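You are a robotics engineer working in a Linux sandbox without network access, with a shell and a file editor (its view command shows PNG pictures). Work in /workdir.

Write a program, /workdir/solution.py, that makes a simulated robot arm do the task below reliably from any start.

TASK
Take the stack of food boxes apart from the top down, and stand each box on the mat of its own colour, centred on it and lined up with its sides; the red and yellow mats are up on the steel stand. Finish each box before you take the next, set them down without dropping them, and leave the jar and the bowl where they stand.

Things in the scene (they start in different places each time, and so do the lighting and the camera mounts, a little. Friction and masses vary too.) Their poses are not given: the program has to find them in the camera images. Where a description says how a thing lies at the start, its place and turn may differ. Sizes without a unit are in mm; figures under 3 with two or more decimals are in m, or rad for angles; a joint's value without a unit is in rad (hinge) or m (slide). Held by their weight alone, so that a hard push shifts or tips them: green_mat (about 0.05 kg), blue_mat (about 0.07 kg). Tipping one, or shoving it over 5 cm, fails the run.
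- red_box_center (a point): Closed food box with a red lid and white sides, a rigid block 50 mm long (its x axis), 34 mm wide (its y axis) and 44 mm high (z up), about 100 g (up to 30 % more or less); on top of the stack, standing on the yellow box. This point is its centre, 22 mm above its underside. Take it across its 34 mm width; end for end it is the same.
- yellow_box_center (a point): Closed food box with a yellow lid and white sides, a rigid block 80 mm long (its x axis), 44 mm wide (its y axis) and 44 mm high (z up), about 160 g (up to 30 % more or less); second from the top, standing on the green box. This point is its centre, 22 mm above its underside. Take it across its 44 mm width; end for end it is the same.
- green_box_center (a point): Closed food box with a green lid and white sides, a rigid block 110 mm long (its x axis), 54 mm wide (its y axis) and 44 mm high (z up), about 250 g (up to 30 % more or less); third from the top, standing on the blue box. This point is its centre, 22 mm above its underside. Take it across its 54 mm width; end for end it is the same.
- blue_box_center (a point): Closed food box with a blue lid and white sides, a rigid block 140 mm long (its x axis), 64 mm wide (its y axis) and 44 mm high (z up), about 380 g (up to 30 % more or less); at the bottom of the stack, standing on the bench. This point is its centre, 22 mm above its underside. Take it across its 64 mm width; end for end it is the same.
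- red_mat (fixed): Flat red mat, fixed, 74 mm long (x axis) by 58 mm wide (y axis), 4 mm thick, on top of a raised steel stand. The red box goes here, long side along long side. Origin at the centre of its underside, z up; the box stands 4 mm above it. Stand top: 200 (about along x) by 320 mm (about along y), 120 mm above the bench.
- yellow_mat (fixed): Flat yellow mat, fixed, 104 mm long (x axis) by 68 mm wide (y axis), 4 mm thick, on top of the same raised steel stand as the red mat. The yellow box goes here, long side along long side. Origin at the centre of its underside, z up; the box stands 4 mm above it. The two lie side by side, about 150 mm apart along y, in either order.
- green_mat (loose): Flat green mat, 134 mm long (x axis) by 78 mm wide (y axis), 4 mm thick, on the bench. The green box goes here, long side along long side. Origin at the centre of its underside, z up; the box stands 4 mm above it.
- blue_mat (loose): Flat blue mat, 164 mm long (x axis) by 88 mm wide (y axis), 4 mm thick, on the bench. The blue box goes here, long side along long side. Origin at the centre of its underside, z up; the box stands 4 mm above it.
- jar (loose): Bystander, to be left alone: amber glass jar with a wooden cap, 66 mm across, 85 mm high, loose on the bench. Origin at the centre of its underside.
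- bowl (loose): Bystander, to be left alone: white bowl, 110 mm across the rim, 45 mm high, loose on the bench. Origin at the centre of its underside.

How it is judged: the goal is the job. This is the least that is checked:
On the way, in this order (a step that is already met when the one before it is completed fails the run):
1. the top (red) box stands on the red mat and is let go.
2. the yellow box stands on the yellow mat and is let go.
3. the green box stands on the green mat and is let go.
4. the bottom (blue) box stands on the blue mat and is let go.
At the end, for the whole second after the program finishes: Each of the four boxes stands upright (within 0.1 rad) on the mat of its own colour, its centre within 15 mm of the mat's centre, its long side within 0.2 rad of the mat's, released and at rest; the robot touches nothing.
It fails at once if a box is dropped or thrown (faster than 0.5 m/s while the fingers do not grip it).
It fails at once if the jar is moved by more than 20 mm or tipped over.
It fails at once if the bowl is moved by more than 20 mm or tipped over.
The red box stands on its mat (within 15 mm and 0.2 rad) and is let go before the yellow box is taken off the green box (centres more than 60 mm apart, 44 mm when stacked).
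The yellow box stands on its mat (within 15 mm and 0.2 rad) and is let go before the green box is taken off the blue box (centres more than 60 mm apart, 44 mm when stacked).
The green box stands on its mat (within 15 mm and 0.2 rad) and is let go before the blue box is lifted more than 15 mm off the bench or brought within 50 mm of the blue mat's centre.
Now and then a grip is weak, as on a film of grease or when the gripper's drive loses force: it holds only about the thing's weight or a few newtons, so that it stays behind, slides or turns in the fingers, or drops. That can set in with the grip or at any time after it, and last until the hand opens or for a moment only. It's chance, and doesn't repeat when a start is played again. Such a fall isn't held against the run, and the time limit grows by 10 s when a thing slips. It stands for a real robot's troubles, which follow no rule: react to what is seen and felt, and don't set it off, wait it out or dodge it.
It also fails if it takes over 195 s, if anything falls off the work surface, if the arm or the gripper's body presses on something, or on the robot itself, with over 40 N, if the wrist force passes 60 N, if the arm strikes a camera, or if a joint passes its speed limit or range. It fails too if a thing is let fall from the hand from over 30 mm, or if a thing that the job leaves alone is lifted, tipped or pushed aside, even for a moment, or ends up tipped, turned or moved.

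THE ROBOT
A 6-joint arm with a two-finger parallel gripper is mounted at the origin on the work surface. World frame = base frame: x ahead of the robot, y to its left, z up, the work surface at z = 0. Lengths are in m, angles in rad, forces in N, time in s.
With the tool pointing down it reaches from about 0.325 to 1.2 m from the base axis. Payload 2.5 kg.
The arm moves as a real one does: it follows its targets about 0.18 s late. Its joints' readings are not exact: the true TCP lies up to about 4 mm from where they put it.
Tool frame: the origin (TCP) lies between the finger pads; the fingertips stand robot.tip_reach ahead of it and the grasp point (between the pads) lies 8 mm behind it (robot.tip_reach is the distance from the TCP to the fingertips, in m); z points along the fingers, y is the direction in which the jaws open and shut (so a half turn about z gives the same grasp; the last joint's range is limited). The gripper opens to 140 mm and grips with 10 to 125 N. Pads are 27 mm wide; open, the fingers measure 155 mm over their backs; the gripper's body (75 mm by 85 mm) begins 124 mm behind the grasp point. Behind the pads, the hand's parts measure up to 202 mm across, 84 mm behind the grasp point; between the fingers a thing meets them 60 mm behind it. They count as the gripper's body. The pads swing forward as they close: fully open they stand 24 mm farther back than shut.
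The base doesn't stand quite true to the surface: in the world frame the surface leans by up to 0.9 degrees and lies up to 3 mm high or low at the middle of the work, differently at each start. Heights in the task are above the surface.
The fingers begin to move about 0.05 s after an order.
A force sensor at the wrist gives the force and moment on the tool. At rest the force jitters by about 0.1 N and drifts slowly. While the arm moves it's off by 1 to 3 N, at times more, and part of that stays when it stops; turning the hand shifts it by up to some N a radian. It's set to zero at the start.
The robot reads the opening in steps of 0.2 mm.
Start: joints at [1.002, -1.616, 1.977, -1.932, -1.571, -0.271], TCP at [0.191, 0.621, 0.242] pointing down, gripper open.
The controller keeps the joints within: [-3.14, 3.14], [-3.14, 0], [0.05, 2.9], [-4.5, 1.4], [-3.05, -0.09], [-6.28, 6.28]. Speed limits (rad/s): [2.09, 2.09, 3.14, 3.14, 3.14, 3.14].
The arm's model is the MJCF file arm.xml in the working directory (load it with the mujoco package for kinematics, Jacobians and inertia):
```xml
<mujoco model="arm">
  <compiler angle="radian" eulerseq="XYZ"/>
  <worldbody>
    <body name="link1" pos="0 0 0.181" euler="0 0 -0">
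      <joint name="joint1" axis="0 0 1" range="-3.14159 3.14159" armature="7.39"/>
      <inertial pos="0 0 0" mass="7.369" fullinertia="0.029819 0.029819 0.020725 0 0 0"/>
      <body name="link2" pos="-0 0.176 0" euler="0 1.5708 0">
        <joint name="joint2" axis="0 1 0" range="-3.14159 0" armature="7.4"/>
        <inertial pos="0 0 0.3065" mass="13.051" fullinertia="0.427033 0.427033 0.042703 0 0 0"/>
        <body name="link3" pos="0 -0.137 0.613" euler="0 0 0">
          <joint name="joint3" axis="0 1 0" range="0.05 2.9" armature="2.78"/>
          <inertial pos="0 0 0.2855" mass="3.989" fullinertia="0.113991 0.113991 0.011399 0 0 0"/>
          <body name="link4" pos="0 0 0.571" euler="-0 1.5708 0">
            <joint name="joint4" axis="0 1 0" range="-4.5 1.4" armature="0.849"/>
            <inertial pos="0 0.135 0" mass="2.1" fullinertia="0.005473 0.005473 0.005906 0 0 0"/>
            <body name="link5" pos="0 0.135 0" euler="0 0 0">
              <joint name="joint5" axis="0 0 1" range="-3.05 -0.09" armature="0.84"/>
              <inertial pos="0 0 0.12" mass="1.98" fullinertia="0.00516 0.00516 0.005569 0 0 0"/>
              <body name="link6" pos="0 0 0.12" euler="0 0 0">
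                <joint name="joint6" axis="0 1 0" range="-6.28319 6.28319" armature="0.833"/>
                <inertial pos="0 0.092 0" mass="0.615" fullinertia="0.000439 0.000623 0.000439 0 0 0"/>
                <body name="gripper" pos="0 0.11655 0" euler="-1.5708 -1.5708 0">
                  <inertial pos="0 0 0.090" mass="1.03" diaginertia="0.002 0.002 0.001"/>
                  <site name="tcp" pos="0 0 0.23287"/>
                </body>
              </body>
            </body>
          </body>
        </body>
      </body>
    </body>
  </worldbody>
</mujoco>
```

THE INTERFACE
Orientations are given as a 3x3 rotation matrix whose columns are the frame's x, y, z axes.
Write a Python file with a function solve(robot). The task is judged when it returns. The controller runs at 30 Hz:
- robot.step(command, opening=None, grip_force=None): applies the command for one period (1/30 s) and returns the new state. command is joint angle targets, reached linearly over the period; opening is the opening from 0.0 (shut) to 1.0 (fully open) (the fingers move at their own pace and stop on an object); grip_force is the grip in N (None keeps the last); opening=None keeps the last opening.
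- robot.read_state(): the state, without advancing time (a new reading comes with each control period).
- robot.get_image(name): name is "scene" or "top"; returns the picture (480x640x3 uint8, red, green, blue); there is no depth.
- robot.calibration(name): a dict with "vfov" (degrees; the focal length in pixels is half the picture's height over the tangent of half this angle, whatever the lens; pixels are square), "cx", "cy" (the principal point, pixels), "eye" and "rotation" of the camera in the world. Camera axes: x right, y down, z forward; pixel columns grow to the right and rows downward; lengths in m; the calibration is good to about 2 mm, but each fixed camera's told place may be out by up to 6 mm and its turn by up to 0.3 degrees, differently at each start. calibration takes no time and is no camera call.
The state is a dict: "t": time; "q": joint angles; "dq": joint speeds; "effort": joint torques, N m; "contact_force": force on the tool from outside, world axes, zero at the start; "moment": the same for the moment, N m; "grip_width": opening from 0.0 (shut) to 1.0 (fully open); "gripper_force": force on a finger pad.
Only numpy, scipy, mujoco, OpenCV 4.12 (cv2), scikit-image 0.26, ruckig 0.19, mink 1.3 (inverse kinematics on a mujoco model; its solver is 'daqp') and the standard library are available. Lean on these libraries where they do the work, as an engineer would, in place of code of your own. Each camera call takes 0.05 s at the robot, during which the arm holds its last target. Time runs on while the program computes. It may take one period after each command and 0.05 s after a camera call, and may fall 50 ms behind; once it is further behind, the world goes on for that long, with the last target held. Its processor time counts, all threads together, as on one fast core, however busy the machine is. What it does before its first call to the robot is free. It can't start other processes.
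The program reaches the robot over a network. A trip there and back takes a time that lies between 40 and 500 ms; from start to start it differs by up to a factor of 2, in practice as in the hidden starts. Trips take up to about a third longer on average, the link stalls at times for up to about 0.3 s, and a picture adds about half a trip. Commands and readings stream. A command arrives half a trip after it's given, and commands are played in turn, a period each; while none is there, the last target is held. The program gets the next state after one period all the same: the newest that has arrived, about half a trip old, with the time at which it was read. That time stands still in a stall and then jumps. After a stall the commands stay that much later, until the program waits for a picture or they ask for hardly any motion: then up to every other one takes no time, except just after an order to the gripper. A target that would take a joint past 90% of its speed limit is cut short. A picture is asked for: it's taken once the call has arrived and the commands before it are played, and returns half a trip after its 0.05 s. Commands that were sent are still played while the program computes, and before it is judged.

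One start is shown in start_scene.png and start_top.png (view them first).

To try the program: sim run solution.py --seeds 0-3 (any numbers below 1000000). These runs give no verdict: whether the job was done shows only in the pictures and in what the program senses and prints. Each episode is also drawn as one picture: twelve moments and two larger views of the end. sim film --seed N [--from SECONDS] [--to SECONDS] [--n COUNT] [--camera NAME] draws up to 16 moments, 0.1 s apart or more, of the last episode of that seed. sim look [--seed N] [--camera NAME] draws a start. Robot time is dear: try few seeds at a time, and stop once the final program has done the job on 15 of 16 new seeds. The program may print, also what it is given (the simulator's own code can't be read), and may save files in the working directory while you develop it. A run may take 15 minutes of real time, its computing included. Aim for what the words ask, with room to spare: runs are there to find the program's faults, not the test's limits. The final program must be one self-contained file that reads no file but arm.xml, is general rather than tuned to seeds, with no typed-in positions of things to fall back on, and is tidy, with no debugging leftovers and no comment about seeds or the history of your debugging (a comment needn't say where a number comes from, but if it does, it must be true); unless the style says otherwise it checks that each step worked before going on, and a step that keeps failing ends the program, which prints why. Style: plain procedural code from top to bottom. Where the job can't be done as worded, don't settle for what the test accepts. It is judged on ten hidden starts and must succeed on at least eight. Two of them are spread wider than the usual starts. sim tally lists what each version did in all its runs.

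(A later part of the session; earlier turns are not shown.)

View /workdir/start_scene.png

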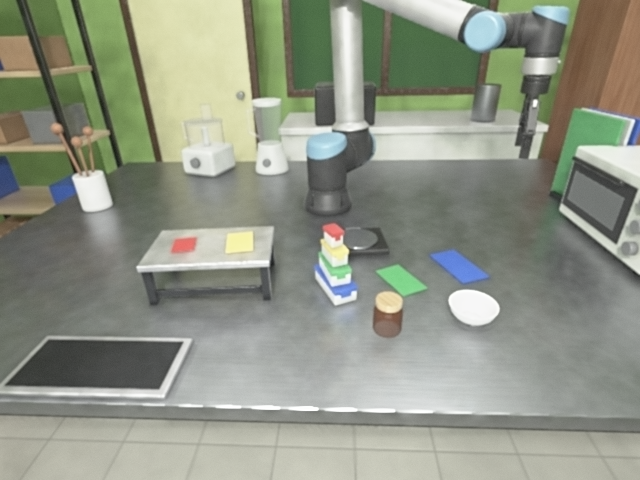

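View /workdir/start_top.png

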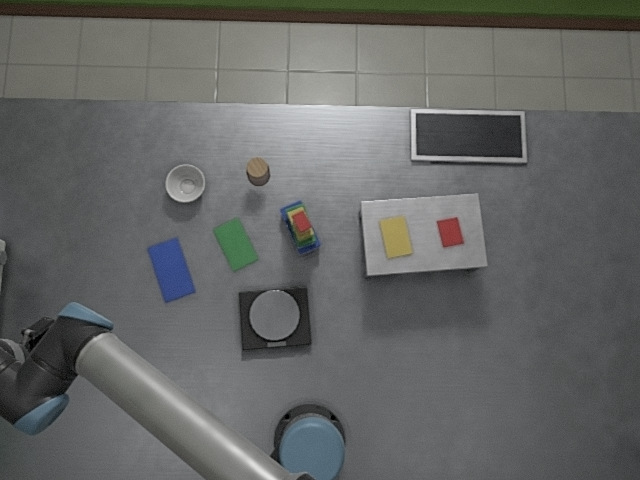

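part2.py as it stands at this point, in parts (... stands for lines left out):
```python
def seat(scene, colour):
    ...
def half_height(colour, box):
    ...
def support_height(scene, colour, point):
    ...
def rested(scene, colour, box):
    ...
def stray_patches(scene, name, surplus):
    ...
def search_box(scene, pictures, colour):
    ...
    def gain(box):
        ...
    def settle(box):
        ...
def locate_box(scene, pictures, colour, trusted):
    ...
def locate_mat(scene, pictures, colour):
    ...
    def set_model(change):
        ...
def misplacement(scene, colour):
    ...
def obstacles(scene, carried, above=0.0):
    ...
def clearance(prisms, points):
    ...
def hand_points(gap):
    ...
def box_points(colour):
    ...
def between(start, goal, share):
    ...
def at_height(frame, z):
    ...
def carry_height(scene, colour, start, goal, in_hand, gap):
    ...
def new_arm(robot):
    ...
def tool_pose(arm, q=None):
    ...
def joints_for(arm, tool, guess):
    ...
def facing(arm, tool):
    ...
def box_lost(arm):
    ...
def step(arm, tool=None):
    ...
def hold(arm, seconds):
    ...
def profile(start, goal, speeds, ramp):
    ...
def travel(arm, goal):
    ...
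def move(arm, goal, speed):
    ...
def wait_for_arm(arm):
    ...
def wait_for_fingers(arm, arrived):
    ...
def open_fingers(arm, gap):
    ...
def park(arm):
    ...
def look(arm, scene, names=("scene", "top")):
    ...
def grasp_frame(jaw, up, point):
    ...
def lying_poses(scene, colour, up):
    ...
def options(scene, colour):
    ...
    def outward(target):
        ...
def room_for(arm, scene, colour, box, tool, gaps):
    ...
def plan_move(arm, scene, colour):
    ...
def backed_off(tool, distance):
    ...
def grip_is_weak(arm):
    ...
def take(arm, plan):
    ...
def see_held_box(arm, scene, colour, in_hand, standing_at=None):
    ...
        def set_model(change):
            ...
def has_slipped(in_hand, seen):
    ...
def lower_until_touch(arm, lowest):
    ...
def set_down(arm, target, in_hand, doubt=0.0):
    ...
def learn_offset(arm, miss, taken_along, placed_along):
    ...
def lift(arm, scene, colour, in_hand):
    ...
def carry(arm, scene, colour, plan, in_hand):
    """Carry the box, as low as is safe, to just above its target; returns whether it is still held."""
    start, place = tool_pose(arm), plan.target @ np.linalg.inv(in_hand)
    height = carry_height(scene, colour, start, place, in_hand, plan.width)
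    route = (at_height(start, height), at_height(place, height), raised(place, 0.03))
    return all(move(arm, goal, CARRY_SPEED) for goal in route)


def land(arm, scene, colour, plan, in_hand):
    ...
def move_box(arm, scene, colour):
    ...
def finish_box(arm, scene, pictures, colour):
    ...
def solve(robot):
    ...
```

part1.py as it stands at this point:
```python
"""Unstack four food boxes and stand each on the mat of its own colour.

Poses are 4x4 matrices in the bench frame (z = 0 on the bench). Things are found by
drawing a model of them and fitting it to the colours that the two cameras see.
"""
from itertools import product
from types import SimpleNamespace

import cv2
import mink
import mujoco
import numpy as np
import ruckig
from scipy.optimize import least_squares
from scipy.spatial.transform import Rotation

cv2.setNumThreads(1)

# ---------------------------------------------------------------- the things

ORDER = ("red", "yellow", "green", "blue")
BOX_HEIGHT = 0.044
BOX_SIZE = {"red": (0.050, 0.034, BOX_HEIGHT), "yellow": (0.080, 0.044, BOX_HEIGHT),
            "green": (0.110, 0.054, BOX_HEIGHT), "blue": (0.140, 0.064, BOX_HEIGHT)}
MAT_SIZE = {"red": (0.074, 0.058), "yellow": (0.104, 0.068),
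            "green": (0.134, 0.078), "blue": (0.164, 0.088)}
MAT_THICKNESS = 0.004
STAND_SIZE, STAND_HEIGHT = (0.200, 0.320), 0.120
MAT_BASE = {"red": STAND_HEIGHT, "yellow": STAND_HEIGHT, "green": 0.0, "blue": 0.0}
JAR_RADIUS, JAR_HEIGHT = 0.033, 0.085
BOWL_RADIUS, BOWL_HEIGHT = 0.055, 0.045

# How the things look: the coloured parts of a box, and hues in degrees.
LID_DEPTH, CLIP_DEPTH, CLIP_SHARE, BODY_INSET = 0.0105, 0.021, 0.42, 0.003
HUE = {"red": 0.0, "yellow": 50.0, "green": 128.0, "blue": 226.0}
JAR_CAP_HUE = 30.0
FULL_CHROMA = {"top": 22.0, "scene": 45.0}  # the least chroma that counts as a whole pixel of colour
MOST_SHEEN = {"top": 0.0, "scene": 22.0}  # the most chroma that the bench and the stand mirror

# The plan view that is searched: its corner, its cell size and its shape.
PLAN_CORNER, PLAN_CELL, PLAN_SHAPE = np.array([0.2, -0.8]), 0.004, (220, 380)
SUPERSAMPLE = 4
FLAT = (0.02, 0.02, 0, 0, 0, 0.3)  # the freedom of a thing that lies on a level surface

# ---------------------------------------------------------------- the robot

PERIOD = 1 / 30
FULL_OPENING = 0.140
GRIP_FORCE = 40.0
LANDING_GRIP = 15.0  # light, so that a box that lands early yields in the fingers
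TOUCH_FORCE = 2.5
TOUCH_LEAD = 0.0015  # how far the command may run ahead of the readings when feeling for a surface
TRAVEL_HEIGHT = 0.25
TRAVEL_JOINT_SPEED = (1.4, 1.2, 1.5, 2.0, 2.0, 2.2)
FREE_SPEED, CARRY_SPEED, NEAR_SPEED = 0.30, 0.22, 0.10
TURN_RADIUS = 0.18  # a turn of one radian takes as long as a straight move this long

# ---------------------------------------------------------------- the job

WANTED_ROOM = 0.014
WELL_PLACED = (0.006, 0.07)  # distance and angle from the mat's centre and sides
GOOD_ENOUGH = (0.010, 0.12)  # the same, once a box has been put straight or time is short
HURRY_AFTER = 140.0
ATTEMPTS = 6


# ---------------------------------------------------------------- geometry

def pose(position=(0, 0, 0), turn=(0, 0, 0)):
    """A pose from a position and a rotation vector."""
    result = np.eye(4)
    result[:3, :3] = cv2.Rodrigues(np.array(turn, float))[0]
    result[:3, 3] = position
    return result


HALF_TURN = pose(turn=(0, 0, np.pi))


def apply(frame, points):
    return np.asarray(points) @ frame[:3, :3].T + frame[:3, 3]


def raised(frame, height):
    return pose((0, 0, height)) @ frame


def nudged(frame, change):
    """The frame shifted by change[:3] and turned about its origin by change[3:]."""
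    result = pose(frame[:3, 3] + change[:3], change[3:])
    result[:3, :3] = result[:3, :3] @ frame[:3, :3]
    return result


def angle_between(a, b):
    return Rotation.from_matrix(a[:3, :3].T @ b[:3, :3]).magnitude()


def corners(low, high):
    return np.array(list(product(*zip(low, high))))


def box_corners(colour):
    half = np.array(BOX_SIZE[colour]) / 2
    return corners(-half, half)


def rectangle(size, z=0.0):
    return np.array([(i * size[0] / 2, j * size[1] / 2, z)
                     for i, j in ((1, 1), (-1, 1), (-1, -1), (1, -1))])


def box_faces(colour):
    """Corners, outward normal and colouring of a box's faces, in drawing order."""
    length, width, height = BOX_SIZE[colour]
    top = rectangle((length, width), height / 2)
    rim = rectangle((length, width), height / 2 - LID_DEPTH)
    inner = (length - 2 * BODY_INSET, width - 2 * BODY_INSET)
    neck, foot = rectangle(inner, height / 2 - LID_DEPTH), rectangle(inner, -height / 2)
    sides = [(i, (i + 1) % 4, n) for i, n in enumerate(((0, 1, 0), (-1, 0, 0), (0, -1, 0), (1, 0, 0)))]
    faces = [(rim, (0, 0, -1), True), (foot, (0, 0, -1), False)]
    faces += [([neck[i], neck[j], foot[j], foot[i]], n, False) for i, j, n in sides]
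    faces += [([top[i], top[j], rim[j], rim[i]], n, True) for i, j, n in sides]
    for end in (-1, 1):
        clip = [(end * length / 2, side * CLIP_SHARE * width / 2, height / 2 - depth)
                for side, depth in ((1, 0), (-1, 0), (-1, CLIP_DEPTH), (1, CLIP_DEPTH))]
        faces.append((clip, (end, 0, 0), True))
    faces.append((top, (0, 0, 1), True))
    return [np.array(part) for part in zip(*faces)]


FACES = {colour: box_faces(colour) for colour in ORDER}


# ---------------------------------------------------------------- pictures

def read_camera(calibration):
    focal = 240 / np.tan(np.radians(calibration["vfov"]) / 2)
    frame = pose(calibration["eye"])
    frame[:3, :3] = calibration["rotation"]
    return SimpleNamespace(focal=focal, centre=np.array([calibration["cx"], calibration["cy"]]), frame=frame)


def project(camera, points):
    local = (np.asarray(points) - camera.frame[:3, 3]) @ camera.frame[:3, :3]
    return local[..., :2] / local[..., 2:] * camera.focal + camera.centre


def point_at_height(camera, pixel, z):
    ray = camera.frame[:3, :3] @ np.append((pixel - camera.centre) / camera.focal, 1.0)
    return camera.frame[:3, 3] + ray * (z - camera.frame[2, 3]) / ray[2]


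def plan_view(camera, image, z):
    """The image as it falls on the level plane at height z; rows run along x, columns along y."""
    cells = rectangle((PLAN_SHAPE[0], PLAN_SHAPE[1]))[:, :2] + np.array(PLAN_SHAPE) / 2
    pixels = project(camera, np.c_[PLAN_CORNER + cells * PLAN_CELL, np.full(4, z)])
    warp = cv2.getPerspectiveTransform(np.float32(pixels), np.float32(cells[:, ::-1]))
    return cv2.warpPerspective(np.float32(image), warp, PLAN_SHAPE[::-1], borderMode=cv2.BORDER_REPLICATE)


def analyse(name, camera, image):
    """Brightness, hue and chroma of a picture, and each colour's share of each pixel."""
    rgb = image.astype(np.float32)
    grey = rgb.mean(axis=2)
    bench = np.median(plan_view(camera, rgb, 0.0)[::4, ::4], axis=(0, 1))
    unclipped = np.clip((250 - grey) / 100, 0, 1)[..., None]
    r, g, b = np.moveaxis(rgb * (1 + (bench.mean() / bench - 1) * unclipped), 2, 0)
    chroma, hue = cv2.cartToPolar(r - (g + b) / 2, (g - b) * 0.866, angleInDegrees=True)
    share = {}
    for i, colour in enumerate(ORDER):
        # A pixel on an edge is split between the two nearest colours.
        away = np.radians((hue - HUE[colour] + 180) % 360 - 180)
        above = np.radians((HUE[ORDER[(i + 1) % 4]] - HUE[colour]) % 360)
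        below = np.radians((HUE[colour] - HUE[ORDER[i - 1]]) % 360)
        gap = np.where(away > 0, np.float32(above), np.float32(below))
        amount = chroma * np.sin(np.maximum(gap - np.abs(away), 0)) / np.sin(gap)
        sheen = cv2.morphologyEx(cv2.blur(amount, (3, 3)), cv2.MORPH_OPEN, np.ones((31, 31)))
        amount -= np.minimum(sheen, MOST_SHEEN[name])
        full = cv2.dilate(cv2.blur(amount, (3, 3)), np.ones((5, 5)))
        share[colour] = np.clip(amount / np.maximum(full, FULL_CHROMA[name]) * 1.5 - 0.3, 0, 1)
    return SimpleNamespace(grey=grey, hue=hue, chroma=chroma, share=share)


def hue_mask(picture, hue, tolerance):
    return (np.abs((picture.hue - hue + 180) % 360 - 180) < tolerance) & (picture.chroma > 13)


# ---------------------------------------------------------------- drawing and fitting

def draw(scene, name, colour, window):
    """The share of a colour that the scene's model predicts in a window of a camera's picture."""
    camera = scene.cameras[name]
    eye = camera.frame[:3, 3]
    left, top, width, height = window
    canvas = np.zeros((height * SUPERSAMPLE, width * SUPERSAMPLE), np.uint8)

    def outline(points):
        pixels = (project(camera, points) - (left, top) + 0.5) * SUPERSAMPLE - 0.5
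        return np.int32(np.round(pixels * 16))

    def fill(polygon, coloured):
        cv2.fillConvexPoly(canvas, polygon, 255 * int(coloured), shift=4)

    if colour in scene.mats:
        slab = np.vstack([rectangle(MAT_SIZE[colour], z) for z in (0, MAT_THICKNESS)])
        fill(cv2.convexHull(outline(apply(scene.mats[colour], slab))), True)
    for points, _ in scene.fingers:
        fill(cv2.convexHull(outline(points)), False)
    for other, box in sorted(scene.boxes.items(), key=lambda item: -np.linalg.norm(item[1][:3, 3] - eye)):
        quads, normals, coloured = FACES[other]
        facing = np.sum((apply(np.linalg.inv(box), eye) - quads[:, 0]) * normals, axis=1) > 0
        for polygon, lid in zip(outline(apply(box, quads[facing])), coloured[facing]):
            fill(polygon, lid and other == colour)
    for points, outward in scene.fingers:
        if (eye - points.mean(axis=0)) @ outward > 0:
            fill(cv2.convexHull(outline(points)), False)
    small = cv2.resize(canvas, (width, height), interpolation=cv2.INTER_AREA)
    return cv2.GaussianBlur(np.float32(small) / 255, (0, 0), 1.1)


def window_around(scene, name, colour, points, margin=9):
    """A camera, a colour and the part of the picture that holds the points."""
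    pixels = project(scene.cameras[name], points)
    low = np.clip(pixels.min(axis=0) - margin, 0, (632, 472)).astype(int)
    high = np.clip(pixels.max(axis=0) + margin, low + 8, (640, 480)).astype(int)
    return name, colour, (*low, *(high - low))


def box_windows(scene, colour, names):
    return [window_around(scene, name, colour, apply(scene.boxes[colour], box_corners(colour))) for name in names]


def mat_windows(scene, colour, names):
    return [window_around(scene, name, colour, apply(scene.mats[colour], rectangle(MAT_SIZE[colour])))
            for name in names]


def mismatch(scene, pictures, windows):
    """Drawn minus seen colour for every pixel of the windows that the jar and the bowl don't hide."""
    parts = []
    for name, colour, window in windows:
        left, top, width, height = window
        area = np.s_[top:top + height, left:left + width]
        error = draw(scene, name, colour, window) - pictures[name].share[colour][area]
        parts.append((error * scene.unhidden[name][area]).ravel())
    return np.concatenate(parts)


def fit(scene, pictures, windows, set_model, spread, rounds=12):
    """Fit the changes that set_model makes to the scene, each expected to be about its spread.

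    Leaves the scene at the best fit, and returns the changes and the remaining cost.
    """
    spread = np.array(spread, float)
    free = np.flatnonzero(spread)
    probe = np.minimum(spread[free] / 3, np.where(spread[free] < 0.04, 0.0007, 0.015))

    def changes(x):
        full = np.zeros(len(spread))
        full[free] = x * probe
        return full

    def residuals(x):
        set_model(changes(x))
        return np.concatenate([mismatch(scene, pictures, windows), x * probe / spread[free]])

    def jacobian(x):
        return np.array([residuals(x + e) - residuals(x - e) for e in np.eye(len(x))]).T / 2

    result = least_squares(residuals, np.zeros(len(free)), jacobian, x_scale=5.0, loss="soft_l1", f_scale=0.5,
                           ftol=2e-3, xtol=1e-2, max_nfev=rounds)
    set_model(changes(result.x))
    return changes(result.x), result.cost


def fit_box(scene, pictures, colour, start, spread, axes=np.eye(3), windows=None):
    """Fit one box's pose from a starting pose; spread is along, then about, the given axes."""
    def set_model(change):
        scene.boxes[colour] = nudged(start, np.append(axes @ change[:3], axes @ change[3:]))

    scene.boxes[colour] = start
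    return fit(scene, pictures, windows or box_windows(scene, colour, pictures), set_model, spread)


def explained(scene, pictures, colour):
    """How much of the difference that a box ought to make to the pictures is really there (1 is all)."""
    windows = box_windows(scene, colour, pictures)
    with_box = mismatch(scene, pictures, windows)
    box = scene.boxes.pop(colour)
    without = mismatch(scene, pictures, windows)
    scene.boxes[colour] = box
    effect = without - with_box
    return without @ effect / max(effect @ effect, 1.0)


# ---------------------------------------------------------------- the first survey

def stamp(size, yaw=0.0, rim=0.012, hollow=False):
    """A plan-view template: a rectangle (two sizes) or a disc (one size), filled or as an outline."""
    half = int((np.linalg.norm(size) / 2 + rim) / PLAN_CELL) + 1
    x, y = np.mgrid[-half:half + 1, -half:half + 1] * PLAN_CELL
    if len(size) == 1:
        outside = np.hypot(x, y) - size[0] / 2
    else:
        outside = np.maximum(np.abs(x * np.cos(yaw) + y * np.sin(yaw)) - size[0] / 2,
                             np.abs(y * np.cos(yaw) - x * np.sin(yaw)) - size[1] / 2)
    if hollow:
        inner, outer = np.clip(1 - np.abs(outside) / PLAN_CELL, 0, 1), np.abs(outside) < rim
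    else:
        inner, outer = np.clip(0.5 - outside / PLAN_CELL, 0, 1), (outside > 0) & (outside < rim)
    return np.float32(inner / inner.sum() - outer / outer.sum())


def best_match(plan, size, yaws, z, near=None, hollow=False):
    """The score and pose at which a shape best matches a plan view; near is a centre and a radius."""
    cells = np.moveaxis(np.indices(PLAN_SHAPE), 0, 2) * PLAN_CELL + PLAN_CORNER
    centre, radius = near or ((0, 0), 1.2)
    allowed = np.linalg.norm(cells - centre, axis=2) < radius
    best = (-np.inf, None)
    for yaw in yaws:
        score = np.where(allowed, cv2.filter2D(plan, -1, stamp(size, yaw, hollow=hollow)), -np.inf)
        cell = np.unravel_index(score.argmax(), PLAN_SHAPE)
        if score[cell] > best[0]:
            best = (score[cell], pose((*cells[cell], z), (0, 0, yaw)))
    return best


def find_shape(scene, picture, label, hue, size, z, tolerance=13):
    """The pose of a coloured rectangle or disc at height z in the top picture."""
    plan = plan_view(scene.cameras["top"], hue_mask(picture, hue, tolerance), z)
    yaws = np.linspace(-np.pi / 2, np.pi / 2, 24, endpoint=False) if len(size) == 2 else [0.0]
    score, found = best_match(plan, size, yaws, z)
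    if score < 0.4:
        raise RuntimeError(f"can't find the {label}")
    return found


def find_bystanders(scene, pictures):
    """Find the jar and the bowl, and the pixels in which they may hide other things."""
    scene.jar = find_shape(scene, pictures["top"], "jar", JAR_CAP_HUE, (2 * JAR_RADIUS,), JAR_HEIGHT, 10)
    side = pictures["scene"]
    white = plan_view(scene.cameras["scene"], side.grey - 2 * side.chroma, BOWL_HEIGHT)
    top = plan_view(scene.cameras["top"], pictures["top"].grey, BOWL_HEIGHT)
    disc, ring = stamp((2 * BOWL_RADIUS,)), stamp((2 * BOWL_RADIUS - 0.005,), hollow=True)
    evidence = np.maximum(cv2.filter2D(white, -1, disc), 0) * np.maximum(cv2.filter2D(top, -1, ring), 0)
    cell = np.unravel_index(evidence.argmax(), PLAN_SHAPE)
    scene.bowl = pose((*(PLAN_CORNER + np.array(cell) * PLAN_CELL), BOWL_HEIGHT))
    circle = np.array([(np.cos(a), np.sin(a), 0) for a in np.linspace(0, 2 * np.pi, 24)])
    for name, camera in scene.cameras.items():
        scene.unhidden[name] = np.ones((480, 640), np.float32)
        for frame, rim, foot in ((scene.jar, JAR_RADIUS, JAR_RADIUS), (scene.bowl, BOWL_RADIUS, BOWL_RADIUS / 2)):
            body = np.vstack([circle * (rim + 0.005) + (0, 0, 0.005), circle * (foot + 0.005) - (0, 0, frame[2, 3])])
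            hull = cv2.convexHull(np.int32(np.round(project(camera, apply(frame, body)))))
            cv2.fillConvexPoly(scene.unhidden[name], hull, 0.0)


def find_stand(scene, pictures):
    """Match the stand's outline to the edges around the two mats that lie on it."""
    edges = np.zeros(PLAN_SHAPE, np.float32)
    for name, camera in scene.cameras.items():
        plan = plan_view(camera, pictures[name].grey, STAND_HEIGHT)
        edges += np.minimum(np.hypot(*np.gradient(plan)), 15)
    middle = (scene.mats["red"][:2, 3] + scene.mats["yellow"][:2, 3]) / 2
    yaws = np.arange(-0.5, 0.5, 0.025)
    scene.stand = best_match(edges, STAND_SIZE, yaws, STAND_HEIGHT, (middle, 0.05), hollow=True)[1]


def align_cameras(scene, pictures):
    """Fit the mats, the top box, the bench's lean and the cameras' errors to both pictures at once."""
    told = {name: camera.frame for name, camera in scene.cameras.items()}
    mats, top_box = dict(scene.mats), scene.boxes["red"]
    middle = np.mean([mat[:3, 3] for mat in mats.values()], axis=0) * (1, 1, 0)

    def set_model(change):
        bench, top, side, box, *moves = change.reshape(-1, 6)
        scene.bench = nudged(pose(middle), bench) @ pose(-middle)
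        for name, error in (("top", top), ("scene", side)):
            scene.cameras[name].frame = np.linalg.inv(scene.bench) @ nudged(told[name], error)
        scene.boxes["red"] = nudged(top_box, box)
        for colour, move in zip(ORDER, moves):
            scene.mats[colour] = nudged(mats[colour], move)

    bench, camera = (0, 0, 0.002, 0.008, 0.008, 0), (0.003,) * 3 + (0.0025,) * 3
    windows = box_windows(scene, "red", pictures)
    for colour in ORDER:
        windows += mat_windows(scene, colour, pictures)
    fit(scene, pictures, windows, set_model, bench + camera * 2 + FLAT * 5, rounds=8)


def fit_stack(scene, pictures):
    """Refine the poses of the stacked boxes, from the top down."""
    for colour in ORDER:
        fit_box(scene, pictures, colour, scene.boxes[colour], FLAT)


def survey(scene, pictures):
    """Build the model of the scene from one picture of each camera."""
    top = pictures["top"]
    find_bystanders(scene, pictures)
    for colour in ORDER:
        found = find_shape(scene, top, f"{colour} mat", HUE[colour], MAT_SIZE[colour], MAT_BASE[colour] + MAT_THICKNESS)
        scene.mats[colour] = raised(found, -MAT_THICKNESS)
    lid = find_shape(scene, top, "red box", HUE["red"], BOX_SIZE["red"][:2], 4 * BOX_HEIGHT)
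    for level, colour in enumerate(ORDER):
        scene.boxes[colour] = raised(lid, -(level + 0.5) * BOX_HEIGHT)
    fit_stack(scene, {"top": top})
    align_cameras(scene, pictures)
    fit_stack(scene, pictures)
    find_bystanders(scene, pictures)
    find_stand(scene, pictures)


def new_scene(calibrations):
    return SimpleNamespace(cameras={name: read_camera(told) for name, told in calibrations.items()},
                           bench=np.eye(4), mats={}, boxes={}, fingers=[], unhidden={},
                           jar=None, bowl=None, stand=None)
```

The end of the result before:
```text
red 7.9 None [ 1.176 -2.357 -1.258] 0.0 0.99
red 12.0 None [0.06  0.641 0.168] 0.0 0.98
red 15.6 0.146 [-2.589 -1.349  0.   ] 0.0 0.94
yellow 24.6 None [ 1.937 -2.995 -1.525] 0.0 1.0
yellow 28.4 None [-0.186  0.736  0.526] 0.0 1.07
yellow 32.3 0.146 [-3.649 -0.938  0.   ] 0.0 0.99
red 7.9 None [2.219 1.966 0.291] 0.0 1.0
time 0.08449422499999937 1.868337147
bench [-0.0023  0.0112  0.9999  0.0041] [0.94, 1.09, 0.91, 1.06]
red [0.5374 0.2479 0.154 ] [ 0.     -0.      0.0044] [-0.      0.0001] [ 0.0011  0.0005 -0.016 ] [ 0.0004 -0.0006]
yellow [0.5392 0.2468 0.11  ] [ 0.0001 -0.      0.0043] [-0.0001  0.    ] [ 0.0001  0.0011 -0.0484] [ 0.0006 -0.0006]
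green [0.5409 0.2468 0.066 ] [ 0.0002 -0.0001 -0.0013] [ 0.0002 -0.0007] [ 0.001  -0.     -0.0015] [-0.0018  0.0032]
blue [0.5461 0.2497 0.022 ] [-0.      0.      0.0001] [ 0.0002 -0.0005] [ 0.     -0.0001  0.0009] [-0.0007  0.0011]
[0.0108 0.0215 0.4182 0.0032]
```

```bash
cd /workdir; python3 - <<'E'
s=open('part2.py').read()
s=s.replace('''raised(place, 0.03))
    return all(move(arm, goal, CARRY_SPEED) for goal in route)
''','''at_height(place, min(height, place[2, 3] + 0.045)))
    if not all(move(arm, goal, CARRY_SPEED) for goal in route):
        return False
    # Should the box drop now, the fingers would shut above it and be driven onto its lid.
    if grip_is_weak(arm):
        lower_until_touch(arm, place[2, 3] + HOVER)
        return not box_lost(arm)
    return move(arm, raised(place, HOVER), NEAR_SPEED)
''')
open('part2.py','w').write(s)
s=open('part1.py').read()
s=s.replace("TRAVEL_HEIGHT = 0.25\n","TRAVEL_HEIGHT = 0.25\nHOVER = 0.027  # a box that slides from this height lands before it leaves the fingers\n")
open('part1.py','w').write(s)
E
cat part1.py part2.py rec.py > dev.py; time sim run dev.py --seeds 9,36,1,4
```

```text
seed 9: ran (91.32 s, 3.27 s of it while the program computed)
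  peaks (forces smoothed over 0.04 s; joint_speed as a share of its limit): {'wrist_N': 21.79, 'joint_speed': 0.7}
  printed:
    red room 0.022 0.078 0.078 [ 0. -0.  0.] -1.0
     lift 8.225 [1.5 0.1 4.4] 5.145526927677722e-19 38.58205592390732
     hover 12.3333 [-0.1 -0.4  7.9] 4.716572068064111e-18 38.635522441909416
     down 16.6417 dz 4.0 [4.3 1.7 0. ]
     offset [-4.5 -1.2  0. ]
     down 20.0167 dz 4.0 [0.9 0.4 0. ]
    red box: 1.1 mm and 0.07 rad off its mat at 25 s
       [ 0.5 -0.9  0. ] [0. 0. 1.] 0.9023363
    yellow room 0.022 0.088 0.088 [0. 0. 0.] -1.0
     lift 30.6833 [-0.4  0.7  4.6] 3.939029316153427e-18 44.45690453052521
     hover 36.45 [0.  4.2 4.8] 1.330042584910299e-17 44.45823669433594
     down 39.5833 dz 7.8 [-12.3  -7.6   0. ]
     offset [ 0.5  3.3 -0. ]
     down 43.2167 dz 7.7 [0.  1.1 0. ]
    yellow box: 1.1 mm and 0.00 rad off its mat at 48 s
       [0.  1.1 0. ] [0. 0. 1.] 0.92986643
    green room 0.018 0.09 0.098 [0. 0. 0.] -1.0
     lift 54.0583 [-1.   0.5  4.1] 2.0391763941178388e-17 40.657273733075385
     hover 57.575 [ 0.5 -2.2  4.7] 7.420271451709123e-19 40.52227674745794
     down 62.325 dz 1.8 [ 5.6  0.6 -0. ]
     offset [-1.4  3.8  0. ]
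     down 65.6167 dz 1.8 [-0.5 -0.2  0. ]
    green box: 0.2 mm and 0.01 rad off its mat at 70 s
       [0.1 0.1 0. ] [-0.  0.  1.] 0.9876586
    blue room 0.015 0.094 0.108 [0.019 0.    0.009] -0.96
     lift 76.525 [-0.5 -0.2  3. ] 1.039733884250226e-17 41.472317576408386
     hover 80.4917 [-1.9 -2.8  9.5] 6.873396977155555e-17 46.5789270401001
    blue box: the grip was weak at the mat
    blue box: 1.1 mm and 0.00 rad off its mat at 89 s
       [-0.6 -0.9  0. ] [0. 0. 1.] 0.9564608
    All four boxes stand on their mats.
    data/r_16759481190714.pkl
seed 36: ran (100.02 s, 3.67 s of it while the program computed)
  peaks (forces smoothed over 0.04 s; joint_speed as a share of its limit): {'wrist_N': 27.66, 'joint_speed': 0.7}
  printed:
    red room 0.022 0.078 0.078 [0. 0. 0.] -1.0
     lift 8.3417 [-0.1 -1.2  0.7] 8.247507806468294e-18 47.0632266998291
     hover 13.9417 [-0.4 -1.7  1.6] 5.452983149053443e-17 47.17080116271973
     down 16.6583 dz 5.9 [-10.2  -5.5   0. ]
     offset [ 5.6  7.  -0.1]
     down 20.2167 dz 6.0 [-0.3 -0.1  0. ]
    red box: 1.1 mm and 0.01 rad off its mat at 25 s
       [1.1 0.  0. ] [ 0. -0.  1.] 0.95891315
    yellow room 0.022 0.088 0.088 [0. 0. 0.] -1.0
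     lift 30.925 [-0.6  8.5 24.2] 3.736554702216132e-17 3.637331910431385
    yellow box: the grip was weak at the lift
    yellow box: 680.0 mm and 0.95 rad off its mat at 36 s
       [-90.5 673.  -36. ] [0. 0. 1.] 0.9989415
    yellow room 0.022 0.088 0.088 [0. 0. 0.] -1.0
     lift 42.4917 [-0.7  7.8 -0. ] 2.287941130944554e-17 40.73038458824158
     hover 47.3667 [-1.4  0.9  1. ] 7.386831696252752e-18 40.72314262390137
     down 51.0417 dz 1.0 [-0.5 -0.5  0. ]
     offset [ 6.   7.  -0.1]
    yellow box: 0.8 mm and 0.00 rad off its mat at 56 s
       [ 0.7 -0.2  0. ] [-0.  0.  1.] 0.9726544
    green room 0.0162 0.098 0.072 [0.001 0.    0.003] -0.96
     lift 61.5417 [0.5 6.1 1.2] 5.837657877494684e-17 41.32937014102936
     hover 66.1833 [ 2.5 -3.8  5.6] 2.0835291953382286e-17 41.282490491867065
     down 71.0333 dz 0.3 [7.9 1.3 0. ]
     offset [ 2.3  6.8 -0. ]
     down 74.4333 dz 0.4 [-0.9 -0.3  0. ]
    green box: 4.4 mm and 0.03 rad off its mat at 79 s
       [-4.3 -0.7  0. ] [0. 0. 1.] 0.9905651
    blue room 0.022 0.108 0.108 [-0.  0.  0.] -1.0
     lift 85.0583 [-0.3  4.   1.3] 9.030123313721424e-17 42.811540961265564
     hover 88.5333 [-0.3  4.5  4.8] 7.444462266412137e-18 42.66247093677521
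     down 93.05 dz 0.7 [ 3.4 -0.7  0. ]
     offset [ 2.1  5.2 -0. ]
    blue box: 2.5 mm and 0.01 rad off its mat at 98 s
       [2.5 0.3 0. ] [-0.  0.  1.] 0.9740209
    All four boxes stand on their mats.
    data/r_16766329342432.pkl
seed 1: ran (96.93 s, 4.46 s of it while the program computed)
  peaks (forces smoothed over 0.04 s; joint_speed as a share of its limit): {'wrist_N': 18.91, 'joint_speed': 0.7}
  printed:
    red room 0.022 0.078 0.078 [0. 0. 0.] -1.0
     lift 8.9833 [ 0.2 -0.6 -1.1] 3.84635619841281e-17 39.68379199504852
     hover 12.3417 [ 0.2 -4.6  2.4] 9.194115667645086e-19 39.667872190475464
    red box: the grip was weak at the mat
    red box: 2.3 mm and 0.01 rad off its mat at 22 s
       [-2.1 -1.   0. ] [0. 0. 1.] 0.9317534
    yellow room 0.022 0.088 0.088 [-0.  0.  0.] -1.0
     lift 28.8083 [ 0.2 -0.5 22. ] 1.02621148462734e-17 41.44238233566284
    yellow box: the grip was weak at the lift
    yellow box: 220.6 mm and 0.95 rad off its mat at 35 s
       [117.6 183.1 -36. ] [0. 0. 1.] 1.0039992
    yellow room 0.022 0.088 0.088 [0. 0. 0.] -1.0
     lift 42.25 [ 0.4 -1.  -1.1] 1.4192192749283314e-17 40.656296610832214
     hover 45.0 [ 0.5 -4.1  1.1] 2.523536591507128e-17 40.64427673816681
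     down 48.575 dz 1.2 [-2.5  0.8  0. ]
     offset [ 6.2 -2.  -0. ]
    yellow box: 3.5 mm and 0.00 rad off its mat at 53 s
       [-3.5 -0.7  0. ] [ 0. -0.  1.] 0.89328915
    green room 0.022 0.098 0.098 [0. 0. 0.] -1.0
     lift 59.775 [-0.6  0.2  1.7] 3.899375683174847e-19 41.08025550842285
     hover 63.8417 [-0.   0.8  2.9] 3.832816264253909e-17 41.122804284095764
     down 67.7833 dz -0.1 [6.2 0.2 0. ]
     offset [ 0.4 -3.2 -0. ]
     down 70.8917 dz -0.0 [-1.9 -0.9  0. ]
    green box: 1.4 mm and 0.01 rad off its mat at 75 s
       [-1.4 -0.2  0. ] [-0.  0.  1.] 0.9849752
    blue room 0.0153 0.1 0.108 [ 0. -0.  0.] -1.0
     lift 81.6583 [ 0.3  0.8 -0.6] 2.4088622050337003e-17 41.2856251001358
     hover 86.7417 [1.  0.8 1.8] 3.653606531988907e-18 41.2621146440506
     down 90.1833 dz 0.6 [-1.2  0.3 -0. ]
     offset [ 1.  -3.5 -0. ]
    blue box: 2.5 mm and 0.00 rad off its mat at 95 s
       [-2.3  0.8  0. ] [ 0. -0.  1.] 0.9566458
    All four boxes stand on their mats.
    data/r_16769029444043.pkl
seed 4: ran (87.73 s, 3.27 s of it while the program computed)
  peaks (forces smoothed over 0.04 s; joint_speed as a share of its limit): {'wrist_N': 23.54, 'joint_speed': 0.67}
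  printed:
    red room 0.022 0.078 0.078 [0. 0. 0.] -1.0
     lift 8.8333 [0.2 3.9 0.7] 4.6964626073231884e-17 39.756733775138855
     hover 13.7333 [-0.1 -1.4  2.1] 1.7062311635907857e-18 39.807016253471375
     down 16.675 dz 5.8 [-10.5  -5.8   0. ]
     offset [ 7.4  0.2 -0. ]
     down 20.3417 dz 5.7 [-0.2  0.1  0. ]
    red box: 3.6 mm and 0.01 rad off its mat at 25 s
       [3.2 1.6 0. ] [0. 0. 1.] 0.9620295
    yellow room 0.022 0.088 0.088 [0. 0. 0.] -1.0
     lift 30.8167 [0.1 0.5 1.2] 7.044047793010423e-17 40.6278133392334
     hover 35.025 [0.4 2.8 0.3] 3.143249072318392e-18 40.60932755470276
     down 37.8667 dz 4.3 [-8.9 -3.3  0. ]
     offset [ 7.5  7.6 -0. ]
     down 41.4167 dz 4.3 [-0.  -0.3  0. ]
    yellow box: 1.2 mm and 0.00 rad off its mat at 46 s
       [ 1.2 -0.   0. ] [0. 0. 1.] 0.98161775
    green room 0.022 0.098 0.098 [0. 0. 0.] -1.0
     lift 52.0 [ 0.1 -6.5  0.4] 1.1213043022976447e-16 40.49393892288208
     hover 55.2833 [-0.2 -2.1  3.9] 4.2231464630875144e-17 40.37536561489105
     down 59.9833 dz 0.2 [ 7.  -1.4  0. ]
     offset [ 6.   6.3 -0. ]
     down 63.4167 dz 0.3 [-0.6 -0.2  0. ]
    green box: 2.4 mm and 0.02 rad off its mat at 67 s
       [-2.4  0.2  0. ] [0. 0. 1.] 1.0114452
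    blue room 0.02 0.108 0.088 [ 0.021 -0.     0.   ] -1.0
     lift 73.7417 [-0.1 -3.6  1.4] 2.844712386262821e-17 42.12687134742737
     hover 77.7 [ 0.2 -0.3  2.7] 2.814632241206326e-17 42.17558741569519
     down 81.175 dz 3.1 [-1.6  0.3  0. ]
     offset [ 6.5  6.4 -0. ]
    blue box: 2.5 mm and 0.01 rad off its mat at 86 s
       [-2.3  1.1  0. ] [-0.  0.  1.] 0.96740764
    All four boxes stand on their mats.
    data/r_16753302207764.pkl
seed 1 drawn, picture: /workdir/pics/film_10_1.png
seed 4 drawn, picture: /workdir/pics/film_10_4.png
seed 9 drawn, picture: /workdir/pics/film_10_9.png
seed 36 drawn, picture: /workdir/pics/film_10_36.png
4 run

real	1m27.863s
user	0m0.025s
sys	0m0.004s
```

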